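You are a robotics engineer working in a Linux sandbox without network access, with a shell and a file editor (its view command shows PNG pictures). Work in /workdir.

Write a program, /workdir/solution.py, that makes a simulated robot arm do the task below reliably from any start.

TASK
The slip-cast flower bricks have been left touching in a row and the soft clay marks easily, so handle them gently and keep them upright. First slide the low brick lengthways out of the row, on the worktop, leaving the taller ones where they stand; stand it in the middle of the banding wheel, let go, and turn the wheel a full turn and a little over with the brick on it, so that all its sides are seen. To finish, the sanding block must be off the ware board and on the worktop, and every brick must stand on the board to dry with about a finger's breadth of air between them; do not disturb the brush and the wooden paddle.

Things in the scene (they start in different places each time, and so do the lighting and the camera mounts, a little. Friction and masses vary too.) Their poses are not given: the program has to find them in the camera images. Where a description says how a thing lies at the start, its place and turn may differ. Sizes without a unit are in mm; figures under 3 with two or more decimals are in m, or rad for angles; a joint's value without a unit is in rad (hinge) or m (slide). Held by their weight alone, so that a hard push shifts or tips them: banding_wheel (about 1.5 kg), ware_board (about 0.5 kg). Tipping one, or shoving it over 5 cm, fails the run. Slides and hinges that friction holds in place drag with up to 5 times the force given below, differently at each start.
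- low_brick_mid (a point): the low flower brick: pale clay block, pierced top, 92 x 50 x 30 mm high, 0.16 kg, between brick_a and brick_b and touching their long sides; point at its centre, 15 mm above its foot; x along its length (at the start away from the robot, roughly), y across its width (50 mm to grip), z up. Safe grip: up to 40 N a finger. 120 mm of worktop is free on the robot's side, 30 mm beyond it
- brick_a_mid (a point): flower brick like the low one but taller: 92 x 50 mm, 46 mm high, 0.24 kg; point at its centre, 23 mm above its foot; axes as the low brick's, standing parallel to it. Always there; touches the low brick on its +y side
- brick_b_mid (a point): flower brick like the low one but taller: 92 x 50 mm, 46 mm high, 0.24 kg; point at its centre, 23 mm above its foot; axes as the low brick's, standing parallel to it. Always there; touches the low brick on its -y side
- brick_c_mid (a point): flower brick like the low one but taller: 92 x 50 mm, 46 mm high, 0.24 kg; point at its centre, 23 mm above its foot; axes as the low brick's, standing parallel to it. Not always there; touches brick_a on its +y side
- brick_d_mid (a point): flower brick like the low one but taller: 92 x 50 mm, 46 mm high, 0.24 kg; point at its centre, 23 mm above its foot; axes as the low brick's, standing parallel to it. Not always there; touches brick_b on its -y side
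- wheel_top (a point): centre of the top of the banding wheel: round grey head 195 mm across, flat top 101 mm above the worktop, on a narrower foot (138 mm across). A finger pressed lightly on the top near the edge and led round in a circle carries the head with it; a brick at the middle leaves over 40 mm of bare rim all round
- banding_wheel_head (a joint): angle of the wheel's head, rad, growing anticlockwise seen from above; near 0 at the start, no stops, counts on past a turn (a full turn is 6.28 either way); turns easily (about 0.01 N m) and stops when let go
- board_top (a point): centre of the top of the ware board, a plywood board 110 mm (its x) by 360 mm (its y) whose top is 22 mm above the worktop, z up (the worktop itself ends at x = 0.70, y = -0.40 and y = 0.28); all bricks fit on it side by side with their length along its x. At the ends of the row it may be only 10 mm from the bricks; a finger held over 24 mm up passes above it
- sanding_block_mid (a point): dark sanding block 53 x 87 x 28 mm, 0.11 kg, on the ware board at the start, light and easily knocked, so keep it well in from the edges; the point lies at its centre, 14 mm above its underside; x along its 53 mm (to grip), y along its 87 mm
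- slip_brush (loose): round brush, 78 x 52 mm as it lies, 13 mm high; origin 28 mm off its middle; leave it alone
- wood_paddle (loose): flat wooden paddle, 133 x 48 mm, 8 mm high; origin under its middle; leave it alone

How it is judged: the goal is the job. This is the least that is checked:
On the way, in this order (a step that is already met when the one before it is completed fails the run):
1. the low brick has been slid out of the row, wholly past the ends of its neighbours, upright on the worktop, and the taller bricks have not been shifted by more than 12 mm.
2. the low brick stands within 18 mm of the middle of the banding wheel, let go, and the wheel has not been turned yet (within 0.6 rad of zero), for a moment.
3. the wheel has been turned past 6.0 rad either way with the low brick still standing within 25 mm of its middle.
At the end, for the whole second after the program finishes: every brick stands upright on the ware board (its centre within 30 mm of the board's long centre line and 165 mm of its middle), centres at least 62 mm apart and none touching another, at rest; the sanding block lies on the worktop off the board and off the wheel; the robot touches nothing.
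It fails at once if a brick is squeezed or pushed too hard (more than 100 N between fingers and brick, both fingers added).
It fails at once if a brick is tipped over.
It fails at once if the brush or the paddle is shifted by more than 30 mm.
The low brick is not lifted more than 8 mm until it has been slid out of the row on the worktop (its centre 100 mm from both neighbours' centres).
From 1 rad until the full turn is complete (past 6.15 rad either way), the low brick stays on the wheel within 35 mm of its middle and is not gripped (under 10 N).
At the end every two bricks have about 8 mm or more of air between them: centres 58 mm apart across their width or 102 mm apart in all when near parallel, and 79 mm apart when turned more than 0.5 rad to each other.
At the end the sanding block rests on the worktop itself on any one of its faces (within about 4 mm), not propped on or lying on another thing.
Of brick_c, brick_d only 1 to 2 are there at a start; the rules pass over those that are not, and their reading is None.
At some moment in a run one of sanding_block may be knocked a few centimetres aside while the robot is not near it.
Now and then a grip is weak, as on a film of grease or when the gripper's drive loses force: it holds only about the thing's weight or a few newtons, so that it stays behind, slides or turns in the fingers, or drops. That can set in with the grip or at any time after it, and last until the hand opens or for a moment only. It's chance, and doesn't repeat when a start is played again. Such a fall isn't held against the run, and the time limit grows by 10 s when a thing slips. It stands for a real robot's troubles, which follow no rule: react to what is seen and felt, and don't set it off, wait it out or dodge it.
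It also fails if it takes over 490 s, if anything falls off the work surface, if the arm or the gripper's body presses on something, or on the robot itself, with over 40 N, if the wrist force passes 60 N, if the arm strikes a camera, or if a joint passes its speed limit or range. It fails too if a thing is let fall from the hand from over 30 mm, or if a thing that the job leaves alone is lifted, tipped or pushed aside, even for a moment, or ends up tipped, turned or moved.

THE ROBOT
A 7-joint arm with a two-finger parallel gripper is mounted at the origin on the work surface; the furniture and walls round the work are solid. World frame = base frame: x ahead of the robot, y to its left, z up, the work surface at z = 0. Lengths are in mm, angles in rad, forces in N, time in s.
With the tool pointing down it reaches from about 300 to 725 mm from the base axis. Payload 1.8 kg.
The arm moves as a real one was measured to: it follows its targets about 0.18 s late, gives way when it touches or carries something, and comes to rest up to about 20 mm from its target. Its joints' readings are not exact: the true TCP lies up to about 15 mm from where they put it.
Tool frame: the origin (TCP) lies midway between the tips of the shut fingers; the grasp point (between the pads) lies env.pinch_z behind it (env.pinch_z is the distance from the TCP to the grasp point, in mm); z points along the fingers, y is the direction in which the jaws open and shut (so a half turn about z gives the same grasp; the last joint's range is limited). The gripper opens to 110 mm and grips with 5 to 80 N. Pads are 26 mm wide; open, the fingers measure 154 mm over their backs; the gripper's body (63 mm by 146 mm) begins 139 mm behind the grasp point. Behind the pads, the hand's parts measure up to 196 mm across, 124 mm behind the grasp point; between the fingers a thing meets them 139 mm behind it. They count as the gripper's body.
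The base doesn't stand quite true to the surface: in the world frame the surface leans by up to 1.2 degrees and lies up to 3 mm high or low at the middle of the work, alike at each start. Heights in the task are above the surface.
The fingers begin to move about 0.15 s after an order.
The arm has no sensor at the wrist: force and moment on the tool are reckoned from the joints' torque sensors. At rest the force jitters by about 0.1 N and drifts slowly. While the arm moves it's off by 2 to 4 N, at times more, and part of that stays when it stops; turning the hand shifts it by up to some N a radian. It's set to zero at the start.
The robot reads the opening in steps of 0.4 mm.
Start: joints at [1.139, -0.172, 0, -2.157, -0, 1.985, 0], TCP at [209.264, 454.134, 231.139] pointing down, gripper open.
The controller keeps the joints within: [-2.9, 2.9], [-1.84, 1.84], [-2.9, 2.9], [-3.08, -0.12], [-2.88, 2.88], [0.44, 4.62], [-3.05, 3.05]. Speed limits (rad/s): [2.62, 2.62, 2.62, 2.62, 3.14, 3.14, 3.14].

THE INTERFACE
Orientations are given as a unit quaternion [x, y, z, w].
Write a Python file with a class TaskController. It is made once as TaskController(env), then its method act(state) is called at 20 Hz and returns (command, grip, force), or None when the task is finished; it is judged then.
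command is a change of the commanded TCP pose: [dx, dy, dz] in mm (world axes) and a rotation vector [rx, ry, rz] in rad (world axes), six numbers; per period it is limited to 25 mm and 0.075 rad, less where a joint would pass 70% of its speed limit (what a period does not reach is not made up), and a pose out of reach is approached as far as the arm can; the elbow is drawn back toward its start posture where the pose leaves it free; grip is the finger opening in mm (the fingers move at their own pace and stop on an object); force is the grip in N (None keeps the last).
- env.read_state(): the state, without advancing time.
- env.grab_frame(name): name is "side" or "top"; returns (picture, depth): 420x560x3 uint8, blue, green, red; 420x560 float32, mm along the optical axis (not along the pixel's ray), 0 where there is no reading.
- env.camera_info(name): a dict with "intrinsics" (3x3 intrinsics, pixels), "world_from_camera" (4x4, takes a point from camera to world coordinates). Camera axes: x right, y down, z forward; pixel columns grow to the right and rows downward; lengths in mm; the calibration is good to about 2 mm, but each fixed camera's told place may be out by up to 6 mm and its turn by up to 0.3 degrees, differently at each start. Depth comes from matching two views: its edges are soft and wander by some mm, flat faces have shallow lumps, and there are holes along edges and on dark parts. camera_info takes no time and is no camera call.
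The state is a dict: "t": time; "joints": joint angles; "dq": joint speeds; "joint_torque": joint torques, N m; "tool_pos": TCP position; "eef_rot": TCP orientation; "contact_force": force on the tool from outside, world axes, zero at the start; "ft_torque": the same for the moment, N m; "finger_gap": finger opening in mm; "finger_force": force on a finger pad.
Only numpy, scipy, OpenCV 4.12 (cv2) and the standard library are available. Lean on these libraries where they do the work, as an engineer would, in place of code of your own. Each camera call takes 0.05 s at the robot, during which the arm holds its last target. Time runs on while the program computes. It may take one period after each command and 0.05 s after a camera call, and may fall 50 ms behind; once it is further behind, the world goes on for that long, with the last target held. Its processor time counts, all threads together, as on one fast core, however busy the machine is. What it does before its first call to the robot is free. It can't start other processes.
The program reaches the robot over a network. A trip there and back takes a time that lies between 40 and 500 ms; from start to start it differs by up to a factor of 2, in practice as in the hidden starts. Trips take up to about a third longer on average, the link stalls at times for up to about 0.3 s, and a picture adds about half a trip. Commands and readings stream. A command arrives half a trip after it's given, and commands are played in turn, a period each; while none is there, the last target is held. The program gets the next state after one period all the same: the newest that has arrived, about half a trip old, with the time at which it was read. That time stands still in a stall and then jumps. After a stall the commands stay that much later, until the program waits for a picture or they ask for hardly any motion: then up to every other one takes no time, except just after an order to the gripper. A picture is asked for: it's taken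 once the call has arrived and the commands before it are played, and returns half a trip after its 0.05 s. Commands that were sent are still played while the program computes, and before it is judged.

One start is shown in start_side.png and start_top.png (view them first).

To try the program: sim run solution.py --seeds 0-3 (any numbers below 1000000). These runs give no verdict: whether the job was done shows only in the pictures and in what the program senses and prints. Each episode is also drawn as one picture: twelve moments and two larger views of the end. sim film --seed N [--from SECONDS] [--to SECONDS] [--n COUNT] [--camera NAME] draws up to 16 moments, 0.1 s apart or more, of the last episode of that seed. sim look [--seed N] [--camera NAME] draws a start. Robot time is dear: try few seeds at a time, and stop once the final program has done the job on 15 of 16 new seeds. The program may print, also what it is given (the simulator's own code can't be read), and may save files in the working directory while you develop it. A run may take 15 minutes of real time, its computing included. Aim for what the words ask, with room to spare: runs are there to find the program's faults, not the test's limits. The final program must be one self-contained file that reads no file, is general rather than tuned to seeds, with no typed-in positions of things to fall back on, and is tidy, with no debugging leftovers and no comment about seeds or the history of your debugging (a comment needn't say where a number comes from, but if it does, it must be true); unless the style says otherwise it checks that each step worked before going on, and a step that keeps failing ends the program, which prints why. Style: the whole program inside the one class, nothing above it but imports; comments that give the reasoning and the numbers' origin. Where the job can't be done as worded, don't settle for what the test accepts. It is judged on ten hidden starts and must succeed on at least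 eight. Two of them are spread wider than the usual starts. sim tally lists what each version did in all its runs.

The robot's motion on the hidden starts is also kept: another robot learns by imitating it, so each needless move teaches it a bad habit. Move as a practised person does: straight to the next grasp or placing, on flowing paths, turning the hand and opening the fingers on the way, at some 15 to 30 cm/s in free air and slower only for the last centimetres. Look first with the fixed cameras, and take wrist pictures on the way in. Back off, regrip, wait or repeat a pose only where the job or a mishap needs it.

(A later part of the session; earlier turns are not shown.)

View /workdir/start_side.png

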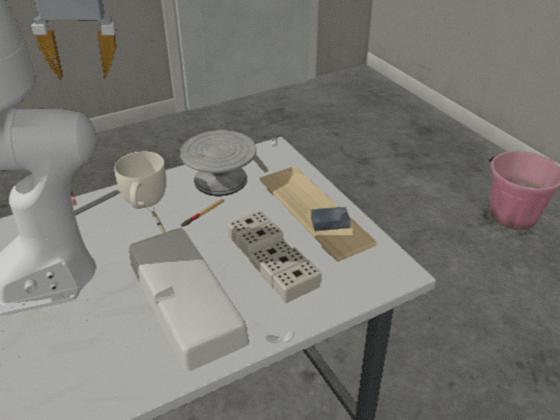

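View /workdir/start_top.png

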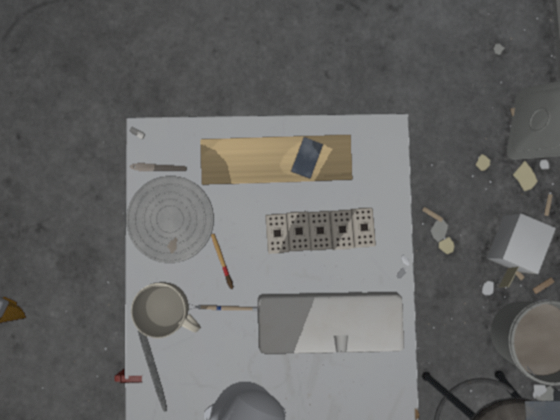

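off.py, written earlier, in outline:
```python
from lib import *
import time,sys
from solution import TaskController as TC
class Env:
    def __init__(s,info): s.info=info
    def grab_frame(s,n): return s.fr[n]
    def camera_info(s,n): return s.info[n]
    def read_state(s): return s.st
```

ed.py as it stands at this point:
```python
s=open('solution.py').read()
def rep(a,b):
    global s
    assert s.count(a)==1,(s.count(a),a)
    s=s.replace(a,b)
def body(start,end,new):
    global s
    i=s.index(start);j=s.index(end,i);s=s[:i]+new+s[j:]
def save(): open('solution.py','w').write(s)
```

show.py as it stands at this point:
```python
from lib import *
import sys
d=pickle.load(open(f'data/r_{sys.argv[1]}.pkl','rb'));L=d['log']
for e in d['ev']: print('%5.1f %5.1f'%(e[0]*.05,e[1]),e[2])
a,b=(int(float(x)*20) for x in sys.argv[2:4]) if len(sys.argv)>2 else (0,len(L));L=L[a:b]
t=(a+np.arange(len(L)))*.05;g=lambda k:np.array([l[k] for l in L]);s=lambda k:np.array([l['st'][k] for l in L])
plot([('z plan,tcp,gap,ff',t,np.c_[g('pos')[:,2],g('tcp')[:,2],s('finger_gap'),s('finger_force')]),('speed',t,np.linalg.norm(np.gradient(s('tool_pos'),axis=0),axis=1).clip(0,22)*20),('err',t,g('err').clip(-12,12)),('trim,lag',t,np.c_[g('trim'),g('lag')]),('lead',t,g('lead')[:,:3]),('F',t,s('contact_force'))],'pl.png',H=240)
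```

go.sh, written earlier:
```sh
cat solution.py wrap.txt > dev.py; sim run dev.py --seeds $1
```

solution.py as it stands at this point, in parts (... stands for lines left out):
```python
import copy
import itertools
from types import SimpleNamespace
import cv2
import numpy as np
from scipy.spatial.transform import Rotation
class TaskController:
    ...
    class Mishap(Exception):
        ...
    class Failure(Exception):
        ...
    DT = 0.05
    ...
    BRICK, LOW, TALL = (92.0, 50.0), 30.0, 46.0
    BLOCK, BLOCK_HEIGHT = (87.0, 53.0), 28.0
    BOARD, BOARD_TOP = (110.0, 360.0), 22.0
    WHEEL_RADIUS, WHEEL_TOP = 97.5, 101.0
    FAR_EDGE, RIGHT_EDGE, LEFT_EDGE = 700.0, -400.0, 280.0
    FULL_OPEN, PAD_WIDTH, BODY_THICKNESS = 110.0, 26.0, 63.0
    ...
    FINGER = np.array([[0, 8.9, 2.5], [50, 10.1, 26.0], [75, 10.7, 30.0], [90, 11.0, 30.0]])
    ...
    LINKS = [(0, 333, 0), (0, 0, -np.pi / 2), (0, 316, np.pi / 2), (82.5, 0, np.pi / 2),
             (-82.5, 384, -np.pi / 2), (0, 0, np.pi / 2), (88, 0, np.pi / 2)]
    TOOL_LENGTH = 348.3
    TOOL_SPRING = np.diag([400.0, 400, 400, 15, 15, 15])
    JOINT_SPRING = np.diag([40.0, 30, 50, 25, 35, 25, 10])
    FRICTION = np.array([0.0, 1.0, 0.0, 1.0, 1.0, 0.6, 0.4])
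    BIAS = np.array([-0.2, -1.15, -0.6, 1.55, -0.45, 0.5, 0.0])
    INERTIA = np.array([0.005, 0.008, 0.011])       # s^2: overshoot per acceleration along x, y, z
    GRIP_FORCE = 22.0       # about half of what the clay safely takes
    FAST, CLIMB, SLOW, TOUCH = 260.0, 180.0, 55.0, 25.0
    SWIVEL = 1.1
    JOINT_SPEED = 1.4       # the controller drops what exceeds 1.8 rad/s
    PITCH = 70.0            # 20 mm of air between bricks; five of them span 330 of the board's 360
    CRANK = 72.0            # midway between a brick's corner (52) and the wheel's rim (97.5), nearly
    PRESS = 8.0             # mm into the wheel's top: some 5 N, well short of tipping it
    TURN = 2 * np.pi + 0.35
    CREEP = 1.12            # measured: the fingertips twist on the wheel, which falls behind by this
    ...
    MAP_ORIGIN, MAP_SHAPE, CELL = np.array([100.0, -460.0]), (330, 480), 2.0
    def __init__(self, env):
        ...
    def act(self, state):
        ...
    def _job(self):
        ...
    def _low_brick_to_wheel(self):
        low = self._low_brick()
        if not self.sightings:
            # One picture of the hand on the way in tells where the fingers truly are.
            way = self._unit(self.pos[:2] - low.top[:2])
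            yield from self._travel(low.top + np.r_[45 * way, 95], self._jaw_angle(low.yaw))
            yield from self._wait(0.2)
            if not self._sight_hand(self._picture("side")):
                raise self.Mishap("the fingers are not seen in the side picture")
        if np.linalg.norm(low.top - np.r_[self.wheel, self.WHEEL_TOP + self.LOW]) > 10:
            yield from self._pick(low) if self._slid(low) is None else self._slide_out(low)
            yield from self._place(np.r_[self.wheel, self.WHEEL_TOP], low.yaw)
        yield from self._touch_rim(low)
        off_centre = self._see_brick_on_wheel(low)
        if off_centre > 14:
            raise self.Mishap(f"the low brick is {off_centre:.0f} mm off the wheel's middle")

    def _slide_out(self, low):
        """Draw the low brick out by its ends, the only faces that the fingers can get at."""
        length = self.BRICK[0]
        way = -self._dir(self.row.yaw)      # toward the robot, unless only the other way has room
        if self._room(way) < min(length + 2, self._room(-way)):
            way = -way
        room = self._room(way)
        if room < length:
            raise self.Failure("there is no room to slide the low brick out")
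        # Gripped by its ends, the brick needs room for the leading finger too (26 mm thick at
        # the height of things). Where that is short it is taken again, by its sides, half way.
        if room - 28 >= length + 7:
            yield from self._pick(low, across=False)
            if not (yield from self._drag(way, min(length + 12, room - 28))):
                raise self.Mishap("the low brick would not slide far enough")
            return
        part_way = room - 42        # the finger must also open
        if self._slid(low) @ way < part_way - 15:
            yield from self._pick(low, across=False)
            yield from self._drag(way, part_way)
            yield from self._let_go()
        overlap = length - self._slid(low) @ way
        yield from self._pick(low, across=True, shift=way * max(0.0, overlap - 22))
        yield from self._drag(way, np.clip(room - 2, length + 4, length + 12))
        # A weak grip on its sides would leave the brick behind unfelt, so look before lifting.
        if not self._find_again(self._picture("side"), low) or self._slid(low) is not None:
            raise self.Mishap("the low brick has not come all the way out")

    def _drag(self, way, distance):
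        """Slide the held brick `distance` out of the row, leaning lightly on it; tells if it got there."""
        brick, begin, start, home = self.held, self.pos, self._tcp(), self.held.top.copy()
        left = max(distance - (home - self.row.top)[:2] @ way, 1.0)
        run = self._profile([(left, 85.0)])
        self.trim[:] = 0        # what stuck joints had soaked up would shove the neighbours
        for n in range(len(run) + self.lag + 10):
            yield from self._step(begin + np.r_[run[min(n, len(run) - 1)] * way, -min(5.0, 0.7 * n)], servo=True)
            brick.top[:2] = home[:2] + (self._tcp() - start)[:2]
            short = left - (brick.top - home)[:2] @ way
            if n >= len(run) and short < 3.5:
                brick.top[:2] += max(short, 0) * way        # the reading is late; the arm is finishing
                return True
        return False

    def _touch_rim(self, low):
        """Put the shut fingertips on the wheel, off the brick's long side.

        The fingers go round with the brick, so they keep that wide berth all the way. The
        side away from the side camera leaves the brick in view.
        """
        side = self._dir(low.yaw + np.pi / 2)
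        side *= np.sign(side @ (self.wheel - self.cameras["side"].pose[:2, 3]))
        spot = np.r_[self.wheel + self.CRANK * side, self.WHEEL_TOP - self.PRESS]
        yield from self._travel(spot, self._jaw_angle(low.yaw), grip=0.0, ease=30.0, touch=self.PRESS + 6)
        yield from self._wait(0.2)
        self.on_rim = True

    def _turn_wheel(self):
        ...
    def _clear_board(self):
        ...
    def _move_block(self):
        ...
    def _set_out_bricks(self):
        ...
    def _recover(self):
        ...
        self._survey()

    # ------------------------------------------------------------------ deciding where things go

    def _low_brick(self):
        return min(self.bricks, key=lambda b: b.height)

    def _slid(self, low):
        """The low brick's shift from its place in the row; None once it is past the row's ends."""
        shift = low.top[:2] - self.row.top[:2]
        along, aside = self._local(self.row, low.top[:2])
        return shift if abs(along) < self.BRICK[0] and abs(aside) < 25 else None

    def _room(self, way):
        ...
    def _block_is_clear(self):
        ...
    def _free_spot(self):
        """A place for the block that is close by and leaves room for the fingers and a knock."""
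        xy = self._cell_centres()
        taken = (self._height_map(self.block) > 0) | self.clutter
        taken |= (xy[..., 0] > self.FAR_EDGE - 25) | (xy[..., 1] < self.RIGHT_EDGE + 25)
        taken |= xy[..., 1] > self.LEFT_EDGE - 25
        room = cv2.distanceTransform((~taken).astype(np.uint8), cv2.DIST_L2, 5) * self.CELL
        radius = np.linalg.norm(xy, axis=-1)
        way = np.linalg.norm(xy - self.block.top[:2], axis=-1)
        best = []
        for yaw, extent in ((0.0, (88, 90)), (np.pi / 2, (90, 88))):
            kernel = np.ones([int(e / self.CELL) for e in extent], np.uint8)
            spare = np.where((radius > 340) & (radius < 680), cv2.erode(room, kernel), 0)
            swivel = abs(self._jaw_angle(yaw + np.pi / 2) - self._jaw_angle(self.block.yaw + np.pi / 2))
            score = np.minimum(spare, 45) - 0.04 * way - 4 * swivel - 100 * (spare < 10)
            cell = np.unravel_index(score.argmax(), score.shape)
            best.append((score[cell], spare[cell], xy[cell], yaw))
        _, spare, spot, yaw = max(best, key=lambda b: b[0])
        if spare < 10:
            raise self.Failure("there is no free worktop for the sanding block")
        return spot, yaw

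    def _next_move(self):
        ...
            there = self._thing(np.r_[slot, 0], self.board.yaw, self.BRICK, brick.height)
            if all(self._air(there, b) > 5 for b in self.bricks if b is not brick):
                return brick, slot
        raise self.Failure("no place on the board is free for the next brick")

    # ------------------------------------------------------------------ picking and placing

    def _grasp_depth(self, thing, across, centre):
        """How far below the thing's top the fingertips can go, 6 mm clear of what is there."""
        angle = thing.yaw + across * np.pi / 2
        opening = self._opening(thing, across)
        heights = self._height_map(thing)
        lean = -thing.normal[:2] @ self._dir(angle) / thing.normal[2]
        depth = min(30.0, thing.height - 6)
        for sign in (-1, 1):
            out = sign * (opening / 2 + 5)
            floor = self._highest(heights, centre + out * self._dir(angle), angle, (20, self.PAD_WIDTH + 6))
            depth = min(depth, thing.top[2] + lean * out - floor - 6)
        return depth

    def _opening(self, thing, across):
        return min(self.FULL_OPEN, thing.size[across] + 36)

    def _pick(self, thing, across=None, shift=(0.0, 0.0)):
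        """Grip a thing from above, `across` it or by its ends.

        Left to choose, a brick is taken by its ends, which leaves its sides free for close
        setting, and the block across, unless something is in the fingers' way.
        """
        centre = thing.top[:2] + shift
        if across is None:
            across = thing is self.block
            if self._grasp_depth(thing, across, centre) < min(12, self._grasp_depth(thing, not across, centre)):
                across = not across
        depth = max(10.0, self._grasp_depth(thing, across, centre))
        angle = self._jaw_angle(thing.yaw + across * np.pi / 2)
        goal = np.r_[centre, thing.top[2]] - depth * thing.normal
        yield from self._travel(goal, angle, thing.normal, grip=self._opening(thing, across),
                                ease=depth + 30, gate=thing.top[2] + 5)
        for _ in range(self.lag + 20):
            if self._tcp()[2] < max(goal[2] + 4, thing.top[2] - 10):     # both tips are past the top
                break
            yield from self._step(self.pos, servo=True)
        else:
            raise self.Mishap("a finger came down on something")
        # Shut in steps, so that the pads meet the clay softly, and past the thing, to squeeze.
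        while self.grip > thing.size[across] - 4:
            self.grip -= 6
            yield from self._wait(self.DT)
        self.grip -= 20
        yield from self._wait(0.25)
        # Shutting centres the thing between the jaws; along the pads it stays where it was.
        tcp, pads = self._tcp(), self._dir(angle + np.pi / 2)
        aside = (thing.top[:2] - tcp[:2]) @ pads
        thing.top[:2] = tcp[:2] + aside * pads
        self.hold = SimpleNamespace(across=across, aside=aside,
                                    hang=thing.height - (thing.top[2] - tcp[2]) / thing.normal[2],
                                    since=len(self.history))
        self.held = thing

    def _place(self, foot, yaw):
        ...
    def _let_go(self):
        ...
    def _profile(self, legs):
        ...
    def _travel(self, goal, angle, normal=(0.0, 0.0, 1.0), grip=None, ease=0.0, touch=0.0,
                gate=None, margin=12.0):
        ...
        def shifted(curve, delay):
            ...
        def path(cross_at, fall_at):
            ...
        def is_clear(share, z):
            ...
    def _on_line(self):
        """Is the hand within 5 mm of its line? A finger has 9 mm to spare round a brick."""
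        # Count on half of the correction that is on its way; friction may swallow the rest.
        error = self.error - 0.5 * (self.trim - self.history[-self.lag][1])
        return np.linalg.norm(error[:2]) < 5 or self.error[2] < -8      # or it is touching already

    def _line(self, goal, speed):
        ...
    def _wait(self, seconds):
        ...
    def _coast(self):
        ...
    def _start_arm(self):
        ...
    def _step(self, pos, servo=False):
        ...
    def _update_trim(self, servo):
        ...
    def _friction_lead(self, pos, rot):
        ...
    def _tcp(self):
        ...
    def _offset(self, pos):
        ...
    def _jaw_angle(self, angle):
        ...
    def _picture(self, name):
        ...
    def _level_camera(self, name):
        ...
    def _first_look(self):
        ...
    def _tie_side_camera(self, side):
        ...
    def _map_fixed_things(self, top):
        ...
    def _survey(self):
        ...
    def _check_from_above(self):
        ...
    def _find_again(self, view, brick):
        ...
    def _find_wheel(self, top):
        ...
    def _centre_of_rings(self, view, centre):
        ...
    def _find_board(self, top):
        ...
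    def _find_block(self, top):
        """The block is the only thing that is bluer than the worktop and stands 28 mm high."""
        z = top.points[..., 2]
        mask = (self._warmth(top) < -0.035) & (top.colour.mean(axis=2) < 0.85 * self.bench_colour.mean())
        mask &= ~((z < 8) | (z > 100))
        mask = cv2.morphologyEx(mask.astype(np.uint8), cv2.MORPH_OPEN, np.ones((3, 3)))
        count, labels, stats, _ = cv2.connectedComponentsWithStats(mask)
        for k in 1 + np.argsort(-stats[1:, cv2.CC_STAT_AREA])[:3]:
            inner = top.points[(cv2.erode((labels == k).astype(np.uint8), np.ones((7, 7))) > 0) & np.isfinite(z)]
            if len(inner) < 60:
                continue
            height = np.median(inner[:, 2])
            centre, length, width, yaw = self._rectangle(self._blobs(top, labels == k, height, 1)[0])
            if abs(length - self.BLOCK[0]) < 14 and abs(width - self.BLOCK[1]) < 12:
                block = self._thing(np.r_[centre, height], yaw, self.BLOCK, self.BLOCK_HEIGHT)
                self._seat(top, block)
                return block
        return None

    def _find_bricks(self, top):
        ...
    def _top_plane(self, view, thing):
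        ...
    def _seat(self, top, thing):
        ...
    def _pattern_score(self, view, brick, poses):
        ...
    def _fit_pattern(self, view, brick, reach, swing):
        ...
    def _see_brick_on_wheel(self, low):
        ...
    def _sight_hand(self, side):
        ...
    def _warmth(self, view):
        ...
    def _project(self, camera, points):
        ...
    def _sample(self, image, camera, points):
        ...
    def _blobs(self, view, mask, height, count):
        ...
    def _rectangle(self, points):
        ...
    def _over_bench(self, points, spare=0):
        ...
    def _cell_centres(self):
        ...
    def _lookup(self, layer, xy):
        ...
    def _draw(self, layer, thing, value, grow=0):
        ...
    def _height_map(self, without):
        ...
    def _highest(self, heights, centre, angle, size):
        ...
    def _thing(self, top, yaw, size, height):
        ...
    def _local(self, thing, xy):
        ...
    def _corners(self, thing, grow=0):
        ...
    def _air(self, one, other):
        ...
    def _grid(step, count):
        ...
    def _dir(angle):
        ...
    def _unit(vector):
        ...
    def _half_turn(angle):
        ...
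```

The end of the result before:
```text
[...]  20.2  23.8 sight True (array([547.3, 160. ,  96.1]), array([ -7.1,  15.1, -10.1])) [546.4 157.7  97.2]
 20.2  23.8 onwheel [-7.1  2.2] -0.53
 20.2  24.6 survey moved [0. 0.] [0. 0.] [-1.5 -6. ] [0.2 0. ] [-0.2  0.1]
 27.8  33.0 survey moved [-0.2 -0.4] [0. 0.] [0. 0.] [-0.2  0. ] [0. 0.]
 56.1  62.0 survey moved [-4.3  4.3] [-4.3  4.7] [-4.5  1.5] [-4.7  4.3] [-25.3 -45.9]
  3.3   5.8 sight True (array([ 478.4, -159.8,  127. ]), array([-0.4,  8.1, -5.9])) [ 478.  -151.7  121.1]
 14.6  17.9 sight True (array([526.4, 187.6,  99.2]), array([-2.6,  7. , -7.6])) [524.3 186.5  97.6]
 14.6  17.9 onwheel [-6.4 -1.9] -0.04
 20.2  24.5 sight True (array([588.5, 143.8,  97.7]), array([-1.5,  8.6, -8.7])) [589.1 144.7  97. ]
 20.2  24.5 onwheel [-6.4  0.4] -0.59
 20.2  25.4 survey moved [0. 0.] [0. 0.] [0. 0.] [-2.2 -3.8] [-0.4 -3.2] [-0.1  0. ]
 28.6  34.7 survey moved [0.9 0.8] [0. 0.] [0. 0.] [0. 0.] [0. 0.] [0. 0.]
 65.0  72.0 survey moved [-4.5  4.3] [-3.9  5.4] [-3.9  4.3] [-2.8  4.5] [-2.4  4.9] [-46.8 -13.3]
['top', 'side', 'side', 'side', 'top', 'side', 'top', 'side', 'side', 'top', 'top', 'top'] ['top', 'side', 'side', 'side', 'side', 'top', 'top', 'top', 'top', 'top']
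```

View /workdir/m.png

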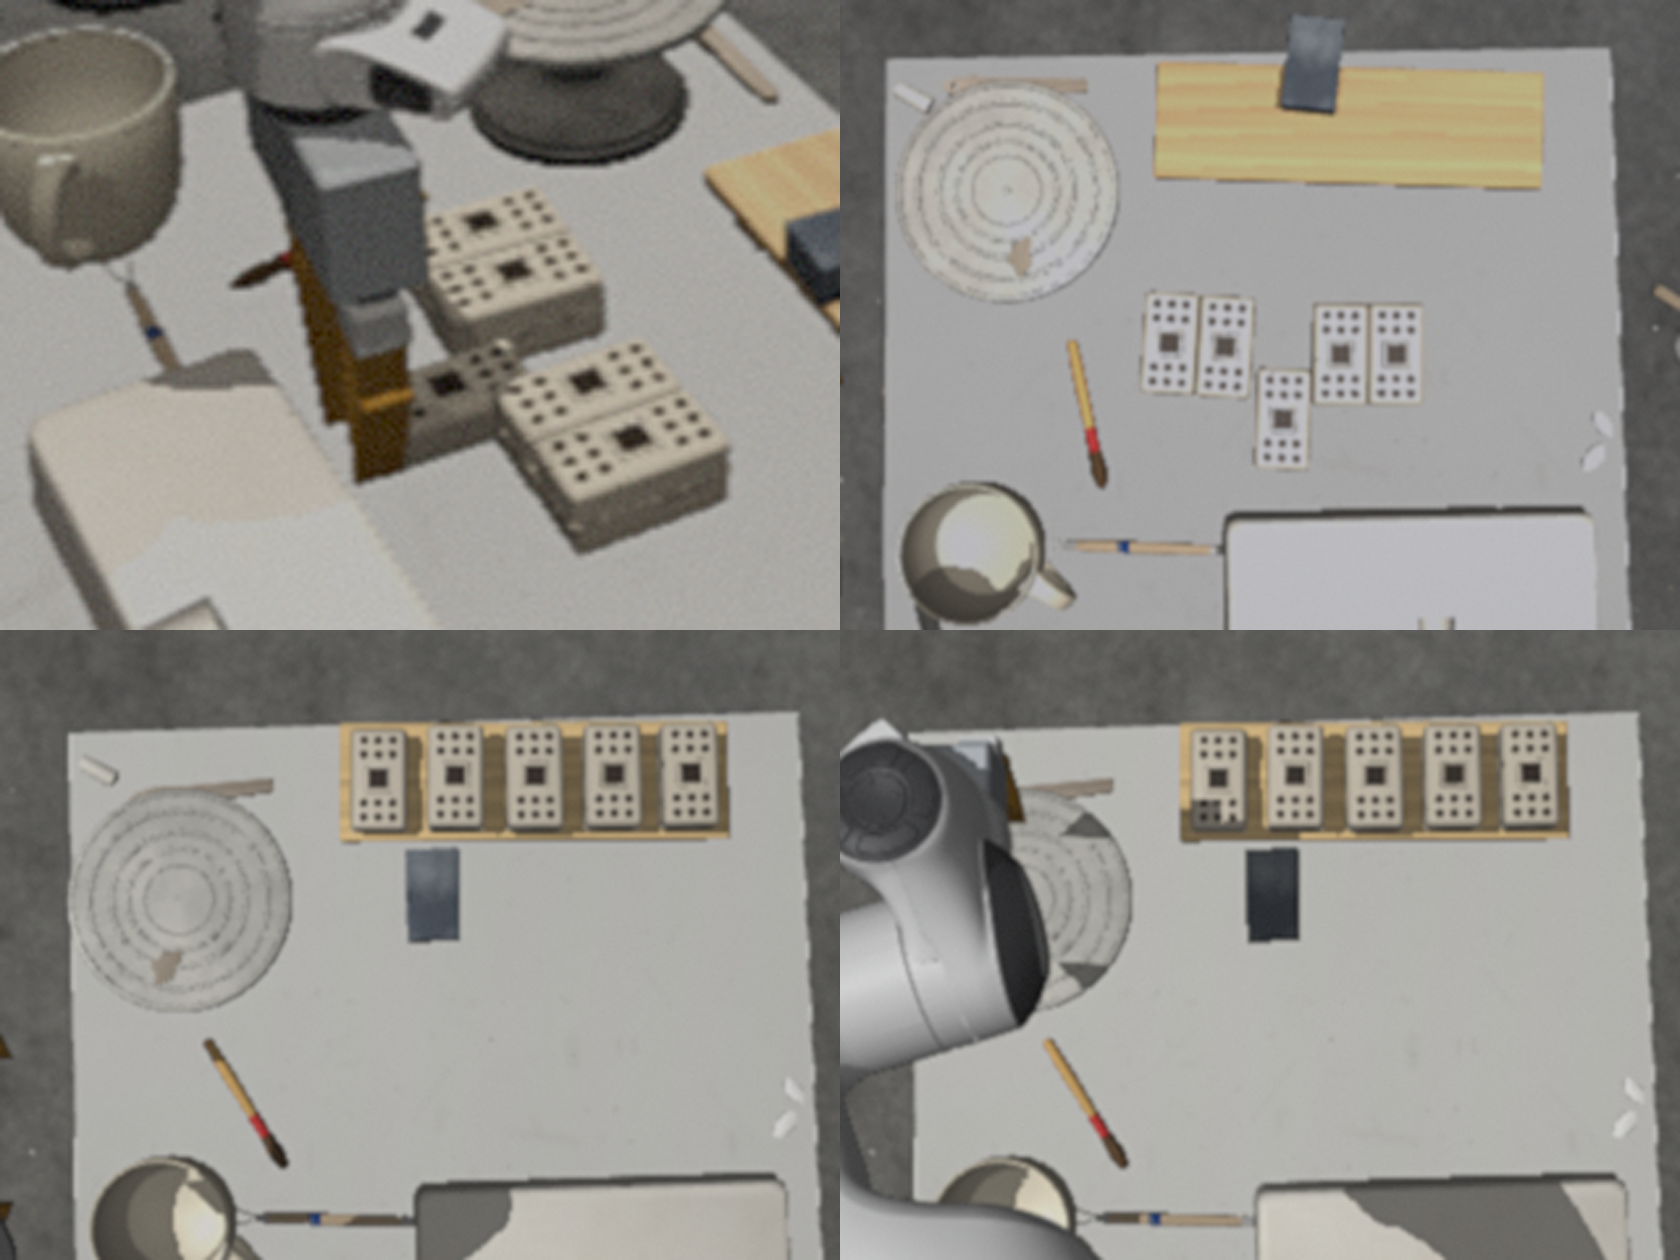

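```bash
cd /workdir; cp data/r_35966.pkl data/r_d.pkl; cp data/r_36928.pkl data/r_e.pkl; python3 - <<'E'
from off import *
d=pickle.load(open('data/r_d.pkl','rb'));P=d['pics'];e,c=mk({p[0]:p[1] for p in P[:2]},d['info'],P[0][2])
cv2.imwrite('m.png',cv2.resize(P[5][1][0][170:290,150:310],None,fx=6,fy=6,interpolation=cv2.INTER_CUBIC))
for k in (3,5):
  e.fr={'side':P[k][1]};v=c._picture('side');b=c._thing([321.6,-83.4,30],-.07,c.BRICK,30);print(c._fit_pattern(v,b,12,.24),b.top,c._top_plane(v,b))
d=pickle.load(open('data/r_e.pkl','rb'));P=d['pics'];e,c=mk({p[0]:p[1] for p in P[:2]},d['info'],P[0][2])
for k in (-3,-2):
  e.fr={'top':P[k][1]};v=c._picture('top');u=c._project(v.camera,np.array([538,-56,28.])).astype(int);print(c._warmth(v)[u[1]-15:u[1]+16:5,u[0]]*100,(v.colour.mean(2)/c.bench_colour.mean())[u[1]-15:u[1]+16:5,u[0]]*100)
  for p in ([400,60,0],[250,-100,65]):
    u=c._project(v.camera,np.array(p,float)).astype(int);print(c._warmth(v)[u[1],u[0]]*100,(v.colour.mean(2)/c.bench_colour.mean())[u[1],u[0]]*100)
E
```

View /workdir/m.png

```text
0.297148 [331.5 -68.6  30. ] [-0.2 -0.1 32. ]
0.25655705 [325.9 -96.9  30. ] [-0.1  0.6 31.6]
[-5.8 -5.4 -5.8 -7.4 -8.5 -8.8 -9.5] [34.4 37.3 36.5 30.3 26.1 27.6 25.9]
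0.065619834 103.861
2.0256271 112.548256
[-6.4 -5.8 -6.2 -8.4 -9.9 -9.7 -9.8] [60.8 62.7 61.6 51.2 45.2 45.  45.6]
0.04060231 102.12355
1.8183944 60.617756
```

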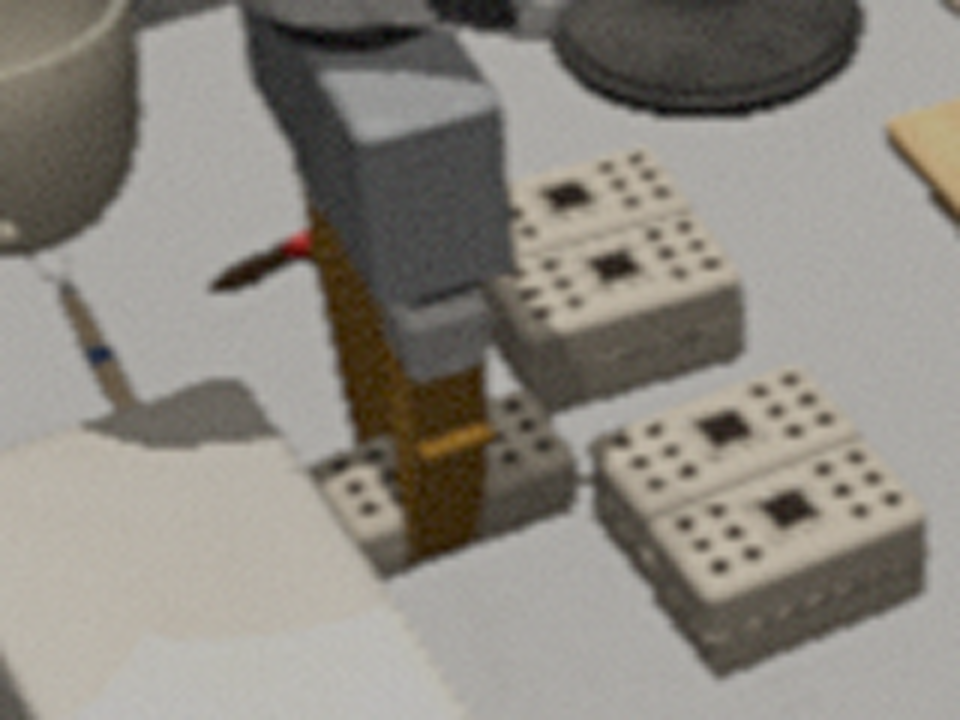

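```bash
cd /workdir; python3 - <<'E'
from ed import *
body("    def _slide_out","    def _touch_rim",'''    def _slide_out(self, low):
        """Slide the low brick clear of its neighbours; ends with the brick in the hand."""
        length = self.BRICK[0]
        way = -self._dir(self.row.yaw)      # toward the robot, unless only the other way has room
        if self._room(way) < min(length + 2, self._room(-way)):
            way = -way
        room = self._room(way)
        if room < length:
            raise self.Failure("there is no room to slide the low brick out")
        # Drawn by its ends, the brick needs room for the leading finger too, which is 26 mm
        # thick at the height of the things about. The trailing finger pushes, so a weak grip
        # cannot leave the brick behind.
        if room - 28 >= length + 7:
            yield from self._pick(low, across=False)
            left = min(length + 12, room - 28) - self._slid(low) @ way
            if not (yield from self._slide(low, way, left, lean=5.0)):
                raise self.Mishap("the low brick would not slide far enough")
            return
        # Short of room, push it out from behind with shut fingers, then take it by its sides.
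        # Their sloping backs meet its top edge 11 mm from the TCP; they come down 9 mm off that.
        behind = np.r_[low.top[:2] - (length / 2 + 11 + 9) * way, 10.0]
        yield from self._travel(behind, self._jaw_angle(self.row.yaw), grip=0.0, ease=55.0, gate=self.TALL)
        left = np.clip(room, length + 5, length + 12) - self._slid(low) @ way
        yield from self._slide(low, way, left, slack=9.0)
        if not self._find_again(self._picture("side"), low) or self._slid(low) is not None:
            raise self.Mishap("the low brick has not come all the way out")
        yield from self._line(self.pos + np.r_[-5 * way, 8], self.SLOW)      # off the clay before rising
        yield from self._pick(low, across=True)

    def _slide(self, brick, way, distance, lean=0.0, slack=0.0):
        """Move a brick along the worktop; tells whether it got there.

        The hand aims `lean` mm low, to keep a held brick down, and has `slack` mm to go
        before it meets a loose one.
        """
        begin, home = self.pos, brick.top[:2] - slack * way
        start = self._tcp() if self.held else begin
        run = self._profile([(distance + slack, 85.0)])
        self.trim[:] = 0        # what stuck joints had soaked up would shove the neighbours
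        for n in range(len(run) + self.lag + 10):
            yield from self._step(begin + np.r_[run[min(n, len(run) - 1)] * way, -min(lean, 0.7 * n)], servo=True)
            gone = (self._tcp() - start)[:2] @ way
            brick.top[:2] = home + max(gone, slack) * way
            if n >= len(run) and gone > run[-1] - 3.5:
                return True
        return False

''')
rep("def _pick(self, thing, across=None, shift=(0.0, 0.0)):","def _pick(self, thing, across=None):")
rep("        centre = thing.top[:2] + shift\n","")
import ed
ed.s=ed.s.replace("across, centre)","across)").replace("centre + out * self._dir(angle)","thing.top[:2] + out * self._dir(angle)").replace("np.r_[centre, thing.top[2]] - depth","thing.top - depth")
rep("for k in 1 + np.argsort(-stats[1:, cv2.CC_STAT_AREA])[:3]:","for k in 1 + np.flatnonzero(stats[1:, cv2.CC_STAT_AREA] > 400):")
rep("count, labels, stats, _ = cv2.connectedComponentsWithStats(mask)","_, labels, stats, _ = cv2.connectedComponentsWithStats(mask)")
rep("np.minimum(spare, 45) - 0.04 * way","np.minimum(spare, 60) - 0.04 * way")
save()
s=open('wrap.txt').read()
s=s.replace("def _drag(s,w,d):","def _slide(s,b,w,d,**k):").replace("super()._drag(w,d)","super()._slide(b,w,d,**k)").replace("s.held.top[:2]","b.top[:2]")
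open('wrap.txt','w').write(s)
E
python3 - <<'E'
from off import *
d=pickle.load(open('data/r_e.pkl','rb'));P=d['pics'];e,c=mk({p[0]:p[1] for p in P[:2]},d['info'],P[0][2])
for k in (-3,-2):
  e.fr={'top':P[k][1]};top=c._picture('top');print(c._find_block(top));z=top.points[...,2]
  m=(c._warmth(top)<-.035)&(top.colour.mean(2)<.85*c.bench_colour.mean())&~((z<8)|(z>100))
  n,l,st,_=cv2.connectedComponentsWithStats(cv2.morphologyEx(m.astype('u1'),cv2.MORPH_OPEN,np.ones((3,3))));print(st[st[:,4]>100])
E
```

```text
None
[[     0      0    560    420 234529]
 [   256    164     18     34    589]]
namespace(top=array([538.4, -55.9,  28. ]), yaw=np.float64(-0.029366544182249044), size=(87.0, 53.0), height=28.0, normal=array([0., 0., 1.]), seen_height=np.float64(27.51184494672271))
[[     0      0    560    420 234476]
 [   255    164     20     34    668]]
```

```bash
cd /workdir; python3 - <<'E'
from ed import *
rep("            if abs(length - self.BLOCK[0]) < 14 and abs(width - self.BLOCK[1]) < 12:","            # Blur takes up to 15 mm off the outline, most of all in shadow.\n            if -22 < length - self.BLOCK[0] < 12 and -20 < width - self.BLOCK[1] < 12:")
rep("cv2.CC_STAT_AREA] > 400","cv2.CC_STAT_AREA] > 350")
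import ed
ed.s=ed.s.replace("self._slid(low) @ way","(low.top - self.row.top)[:2] @ way")
rep("yield from self._pick(low) if self._slid(low) is None else self._slide_out(low)","yield from self._slide_out(low) if self._in_row(low) else self._pick(low)")
rep('''        if not self._find_again(self._picture("side"), low) or self._slid(low) is not None:
            raise self.Mishap("the low brick has not come all the way out")
        yield from self._line(self.pos + np.r_[-5 * way, 8], self.SLOW)      # off the clay before rising
''','''        yield from self._line(self.pos + np.r_[-6 * way, 12], self.CLIMB)       # ease off the clay
        if not self._find_again(self._picture("side"), low) or self._in_row(low):
            raise self.Mishap("the low brick has not come all the way out")
''')
body("    def _slid(self","    def _room",'''    def _in_row(self, low):
        """Is the low brick not yet wholly past the ends of its neighbours?"""
        along, aside = self._local(self.row, low.top[:2])
        return abs(along) < self.BRICK[0] and abs(aside) < 25

''')
rep("return np.linalg.norm(error[:2]) < 5 or","return np.linalg.norm(error[:2]) < (6 if self.held else 5) or")
rep('"""Is the hand within 5 mm of its line? A finger has 9 mm to spare round a brick."""','"""Is the hand near enough to its line? A finger has 9 mm to spare round a brick."""')
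save()
E
sh go.sh 5; python3 show.py 35966 0 22 | head -14;  sh go.sh 8-13
```

```text
seed 5: ran (80.73 s, 0.77 s of it while the program computed)
  peaks (forces smoothed over 0.04 s; joint_speed as a share of its limit): {'wrist_N': 7.8, 'joint_speed': 0.39}
  printed:
    Done at 79 s: wheel turned 6.64 rad, 5 bricks on the board
    data/r_35966.pkl pitch [70.  66.7 68.9 68.5] along [-1.1 -1.7 -4.  -3.9 -3.1] z [68. 68. 68. 68. 52.] yaw [ 0.  -1.2 -0.6 -0.6 -0.6] block [ 483.7 -296.    28. ]
seed 5 drawn, picture: /workdir/pics/film_22_5.png
1 run
  2.8   5.2 sight True (array([399.5, -48.3, 124.8]), array([-3.3,  9.4,  2. ])) [396.2 -39.  126.8]
  4.2   6.6   lineup 1 [ 5.3 -6.5 -3. ]
  7.4   9.8  dragged True 98.0 [-94.7  -0. ]
  8.1  11.3 again True [319.9 -78.2  30. ]
  8.1  11.3 pick [319.9 -78.2  30. ] -0.08 [ -0.  -0. 100.]
 12.5  15.7  picked tcp [318.6 -76.8   7.8] err [-1.2  1.3  1.8] hang 7.8 True
 16.1  19.3  letgo tcp [556.1 149.4 112.1] err [-0.4  2.5  8.2] F [ 1.6 -0.5  0.6] gap 48.4 22.0
 20.0  24.0 sight True (array([566.1, 220.7, 101.8]), array([-5. ,  7.1,  2.6])) [564.5 218.5 102.3]
 20.0  24.0 onwheel [-0.2 -3.6] -0.11
 25.7  30.6 sight True (array([626.7, 174.1, 102.8]), array([-4.3,  8. ,  3.3])) [627.1 174.6 103.3]
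 25.7  30.6 onwheel [-0.8 -0.8] -0.47
 25.7  31.6 survey moved [0. 0.] [0. 0.] [-0.2  0. ] [0. 0.] [0. 0.] [ 66.3 -17. ]
 25.7  31.6 pick [ 675.2 -121.    50. ] -0.15 [  0.   0. 100.]
 30.2  36.1  picked tcp [ 676.4 -117.6   26.8] err [ 1.2  3.5 -1.2] hang 4.8 True
seed 8: ran (3.04 s, 0.13 s of it while the program computed)
  peaks (forces smoothed over 0.04 s; joint_speed as a share of its limit): {'wrist_N': 0.06, 'joint_speed': 0.0}
  printed:
    Stopped at 0 s: the sanding block or some of the bricks are not seen
seed 9: ran (69.8 s, 0.95 s of it while the program computed)
  peaks (forces smoothed over 0.04 s; joint_speed as a share of its limit): {'wrist_N': 6.41, 'joint_speed': 0.46}
  printed:
    Done at 68 s: wheel turned 6.76 rad, 5 bricks on the board
    data/r_35732.pkl pitch [69.6 70.6 70.6 70. ] along [-3.5 -3.4 -4.5 -4.3 -4.8] z [68. 68. 68. 68. 52.] yaw [ 0.6  0.   0.  -1.2  0. ] block [342.7 -93.7  28. ]
seed 10: ran (66.13 s, 0.83 s of it while the program computed)
  peaks (forces smoothed over 0.04 s; joint_speed as a share of its limit): {'wrist_N': 5.77, 'joint_speed': 0.36}
  printed:
    Done at 64 s: wheel turned 6.41 rad, 4 bricks on the board
    data/r_37220.pkl pitch [69.4 73.4 64.4] along [-1.4 -1.2 -1.8 -3.3] z [68. 68. 68. 52.] yaw [ 1.2  0.   0.  -1.2] block [ 389.9 -226.2   28. ]
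seed 11: ran (79.23 s, 1.21 s of it while the program computed)
  peaks (forces smoothed over 0.04 s; joint_speed as a share of its limit): {'wrist_N': 14.68, 'joint_speed': 0.38}
  printed:
    32 s: a finger came down on something
    Done at 78 s: wheel turned 6.81 rad, 4 bricks on the board
    data/r_36111.pkl pitch [69.8 71.  68.1] along [-4.  -3.1 -3.8 -3.3] z [68. 68. 68. 52.] yaw [ 1.9  0.  -0.6 -1.2] block [ 363.8 -283.1   28. ]
seed 12: ran (62.27 s, 0.74 s of it while the program computed)
  peaks (forces smoothed over 0.04 s; joint_speed as a share of its limit): {'wrist_N': 7.39, 'joint_speed': 0.4}
  printed:
    Done at 61 s: wheel turned 6.97 rad, 4 bricks on the board
    data/r_36420.pkl pitch [76.6 68.1 66.8] along [-3.2 -2.4 -3.4 -3.7] z [68. 68. 68. 52.] yaw [ 1.9 -0.6 -0.6 -1.2] block [ 348.4 -122.6   28. ]
seed 13: ran (76.43 s, 1.01 s of it while the program computed)
  peaks (forces smoothed over 0.04 s; joint_speed as a share of its limit): {'wrist_N': 7.55, 'joint_speed': 0.43}
  printed:
    Done at 75 s: wheel turned 6.98 rad, 5 bricks on the board
    data/r_38379.pkl pitch [67.2 69.2 69.6 68.5] along [-2.3 -2.7 -4.4 -4.3 -4.8] z [68. 68. 68. 68. 52.] yaw [ 1.9  0.6  0.6 -0.6 -1.2] block [ 478.5 -338.3   28. ]
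seed 9 drawn, picture: /workdir/pics/film_28_9.png
seed 10 drawn, picture: /workdir/pics/film_28_10.png
seed 11 drawn, picture: /workdir/pics/film_28_11.png
seed 12 drawn, picture: /workdir/pics/film_28_12.png
seed 13 drawn, picture: /workdir/pics/film_28_13.png
6 run
```

```bash
cd /workdir; ls -t data | head -8; python3 show.py 36111 | sed -n 8,20p; python3 show.py 37220 ; python3 show.py 36420 | tail -17; python3 - <<'E'
from off import *
import os
f=[f for f in glob.glob('data/r_3*.pkl') if len(pickle.load(open(f,'rb'))['log'])==0][0];print(f)
d=pickle.load(open(f,'rb'));P=d['pics'];e=Env(d['info']);e.fr={p[0]:p[1] for p in P[:2]};e.st=P[0][2];c=TC(e)
try: c._first_look()
except Exception as x: print(x)
print(c.block,len(c.bricks));top=c._picture('top');w=c._warmth(top)
cv2.imwrite('m.png',cv2.resize(np.hstack([P[0][1][0][90:300,110:430],cv2.applyColorMap((128+w*800).clip(0,255).astype('u1'),cv2.COLORMAP_TURBO)[90:300,110:430]]),None,fx=3,fy=3))
E
```

View /workdir/m.png

```text
r_38379.pkl
r_36111.pkl
r_35732.pkl
r_36420.pkl
r_37220.pkl
r_35869.pkl
r_35966.pkl
r_e.pkl
 20.3  24.7 sight True (array([603.6, 214.3,  95.6]), array([-12. ,   7.5,   0.7])) [603.  213.5  96.9]
 20.3  24.7 onwheel [-9.  -3.2] -0.4
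 20.3  25.6 survey moved [1.9 3.2] [0. 0.] [-1.3 -4.1] [ 0.2 -3.6] [-0.3  0.1]
 20.3  25.6 pick [ 612.  -114.9   50. ] -0.36 [ -0.  -0. 100.]
 31.1  37.3 SURVEY (array([535. , 171.9, 131. ]), np.float64(-0.39), 30.0, np.float64(1.0)) (array([471.1, -89. ,  46. ]), np.float64(0.16), 46.0, np.float64(1.0)) (array([ 494.5, -241.3,   46. ]), np.float64(0.18), 46.0, np.float64(1.0)) (array([ 487.8, -191.7,   46. ]), np.float64(0.18), 46.0, np.float64(1.0)) (array([603.8, -79.2,  50. ]), np.float64(-0.37), 28.0, np.float64(1.0))
 31.1  38.2 survey moved [0. 0.] [0. 0.] [0. 0.] [0. 0.] [-0.2 -0.1]
 31.1  38.2 pick [603.6 -79.3  50. ] -0.38 [ -0.  -0. 100.]
 34.0  41.1   lineup 4 [6.1 0.5 1.7]
 35.6  42.8  picked tcp [604.1 -78.   27.5] err [ 0.5  1.3 -0.5] hang 5.5 True
 38.8  46.0  letgo tcp [ 357.7 -282.2    9.7] err [-2.3 -0.2  9.2] F [-1.1 -0.2 -1.1] gap 48.4 22.0
 39.0  47.0 survey moved [0. 0.] [0. 0.] [0. 0.] [0. 0.] [0. 0.]
 39.0  47.0 pick [ 494.5 -241.3   46. ] 0.18 [  0.  -0. 100.]
 43.2  51.3  picked tcp [ 494.1 -240.3   16.8] err [-0.4  1.   0.8] hang 16.8 False
  3.0   5.4 sight True (array([449.4, -80.7, 126. ]), array([-2.5, 10.8, -1.8])) [446.8 -69.8 124.3]
  3.0   5.4 pick [ 471.1 -121.7   30. ] 0.08 [  0.  -0. 100.]
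  5.7   8.1  picked tcp [ 469.  -121.5    6.8] err [-2.2  0.3  0.8] hang 6.8 False
  8.0  10.4  dragged True 101.87642333404666 [-100.9    0. ]
 11.5  13.9  letgo tcp [508.3 164.3 110.4] err [-1.3  2.1  7.7] F [-1.  -1.8 -0.1] gap 90.5 22.0
 14.4  17.6 sight True (array([506.1, 236.2, 100.2]), array([-4.8,  4.8,  0.1])) [503.9 230.3 101.9]
 14.4  17.6 onwheel [-1.7 -0.6] 0.07
 20.1  24.1 sight True (array([573.2, 201.4, 102.7]), array([-2.3,  9.3, -1.7])) [574.7 204.  101.7]
 20.1  24.1 onwheel [-2.2 -0.4] -0.06
 20.1  25.0 survey moved [-0.9 -1.5] [0. 0.] [ 0.2 -0.4] [-0.6 -0.9] [ 0.3 -0.2]
 20.1  25.0 pick [ 606.7 -234.8   50. ] 0.23 [ -0.   0. 100.]
 23.4  28.4   lineup 6 [5.6 2.8 3.7]
 25.0  30.0  picked tcp [ 608.3 -232.3   27.1] err [ 1.5  2.4 -0.9] hang 5.1 True
 27.9  33.0  letgo tcp [ 357.7 -294.3    8.8] err [-2.3 -0.3  8.7] F [-1.   0.5  0.3] gap 48.8 21.9
 28.1  34.1 survey moved [0.  0.4] [0. 0.] [0.4 0. ] [0. 0.] [0. 0.]
 28.1  34.1 pick [ 479.9 -222.4   46. ] 0.09 [ -0.  -0. 100.]
 32.3  38.4  picked tcp [ 479.3 -220.8   16.9] err [-0.6  1.5  0.9] hang 16.9 False
 34.6  40.6   lineup 9 [ 1.4 -6.7 -2.2]
 35.5  41.5  letgo tcp [ 611.1 -255.1   39.6] err [-1.7  1.7  5.7] F [-2.2 -0.5 -0.1] gap 90.9 22.0
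 35.7  41.8 pick [ 473.3 -172.9   46. ] 0.09 [  0.   0. 100.]
 39.2  45.2  picked tcp [ 473.7 -169.6   17. ] err [0.4 3.3 1. ] hang 17.0 False
 41.1  47.1   lineup 5 [ 2.6 -5.6 -4.4]
 42.0  48.0  letgo tcp [ 609.9 -183.4   39.7] err [-0.5  1.9  5.7] F [-2.8  0.5  0.1] gap 90.9 22.0
 42.2  48.2 pick [467.3 -71.7  46. ] 0.08 [ -0.   0. 100.]
 45.7  51.8  picked tcp [467.5 -68.7  17.4] err [0.2 3.  1.4] hang 17.4 False
 48.3  54.4  letgo tcp [ 606.9 -111.7   40.1] err [-1.3  3.8  5.7] F [-5.5  2.6  8.2] gap 90.9 22.1
 48.5  54.5 pick [506.5 160.2 131. ] -0.07 [  0.   0. 100.]
 52.5  58.5  picked tcp [506.3 161.5 106.9] err [-0.1  1.3 -0.1] hang 5.9 False
 54.7  60.8   lineup 2 [6.  2.1 2.5]
 55.6  61.6  letgo tcp [605.1 -48.6  29.1] err [-0.9 -1.4  6.2] F [-2.3 -1.4 -2.1] gap 90.5 22.0
 57.6  64.5 survey moved [-3.4  0.9] [-2.1  6.6] [-1.5  3.8] [-1.3  3.2] [31.9 67.8]
 23.9  27.8  picked tcp [625.1 -96.8  27.4] err [ 0.9  2.4 -0.6] hang 5.4 True
 27.0  30.9  letgo tcp [ 348.2 -114.7    6.6] err [-1.  -0.7  6.3] F [-2.9  3.4 -0.8] gap 48.4 22.0
 27.2  31.7 survey moved [-0.8 -0.8] [0. 0.] [0. 0.] [0. 0.] [0. 0.]
 27.2  31.7 pick [ 459.6 -224.3   46. ] -0.01 [  0.  -0. 100.]
 31.2  35.8  picked tcp [ 459.3 -224.    16.5] err [-0.3  0.2  0.5] hang 16.5 False
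 34.0  38.6  letgo tcp [ 605.1 -306.6   38.4] err [-3.7 -0.6  4.9] F [-4.3 -0.1  1.6] gap 90.9 22.0
 34.1  38.8 pick [ 461.7 -174.2   46. ] -0.01 [  0.  -0. 100.]
 37.6  42.3  picked tcp [ 460.5 -175.    16.4] err [-1.1 -0.7  0.4] hang 16.4 False
 40.1  44.7  letgo tcp [ 611.2 -232.6   38.3] err [-0.5  4.4  4.8] F [-2.8  2.1  0.4] gap 90.9 22.0
 40.3  44.9 pick [462.1 -73.3  46. ] -0.02 [  0.   0. 100.]
 43.9  48.5  picked tcp [461.7 -71.1  34. ] err [-0.4  2.2 -0. ] hang 34.0 False
 46.4  51.0  letgo tcp [ 614.2 -161.2   56.4] err [-0.6  3.   5.4] F [-5.   1.6  3.1] gap 90.1 22.0
 46.6  51.2 pick [522.7 145.7 131. ] -0.78 [  0.   0. 100.]
 50.2  54.9  picked tcp [522.7 145.8 107.3] err [0.  0.2 0.3] hang 6.3 False
 52.6  57.2   lineup 3 [6.9 0.4 1.7]
 53.5  58.1  letgo tcp [617.2 -96.1  29.4] err [-0.4  0.2  6.1] F [-2.3 -0.5  3.7] gap 90.5 22.0
 55.6  60.7 survey moved [-3.6  3. ] [-3.2  6.2] [-3.2  1.5] [-2.1  8.1] [ 0.4 -8.6]
data/r_35869.pkl
the sanding block or some of the bricks are not seen
None 5
```

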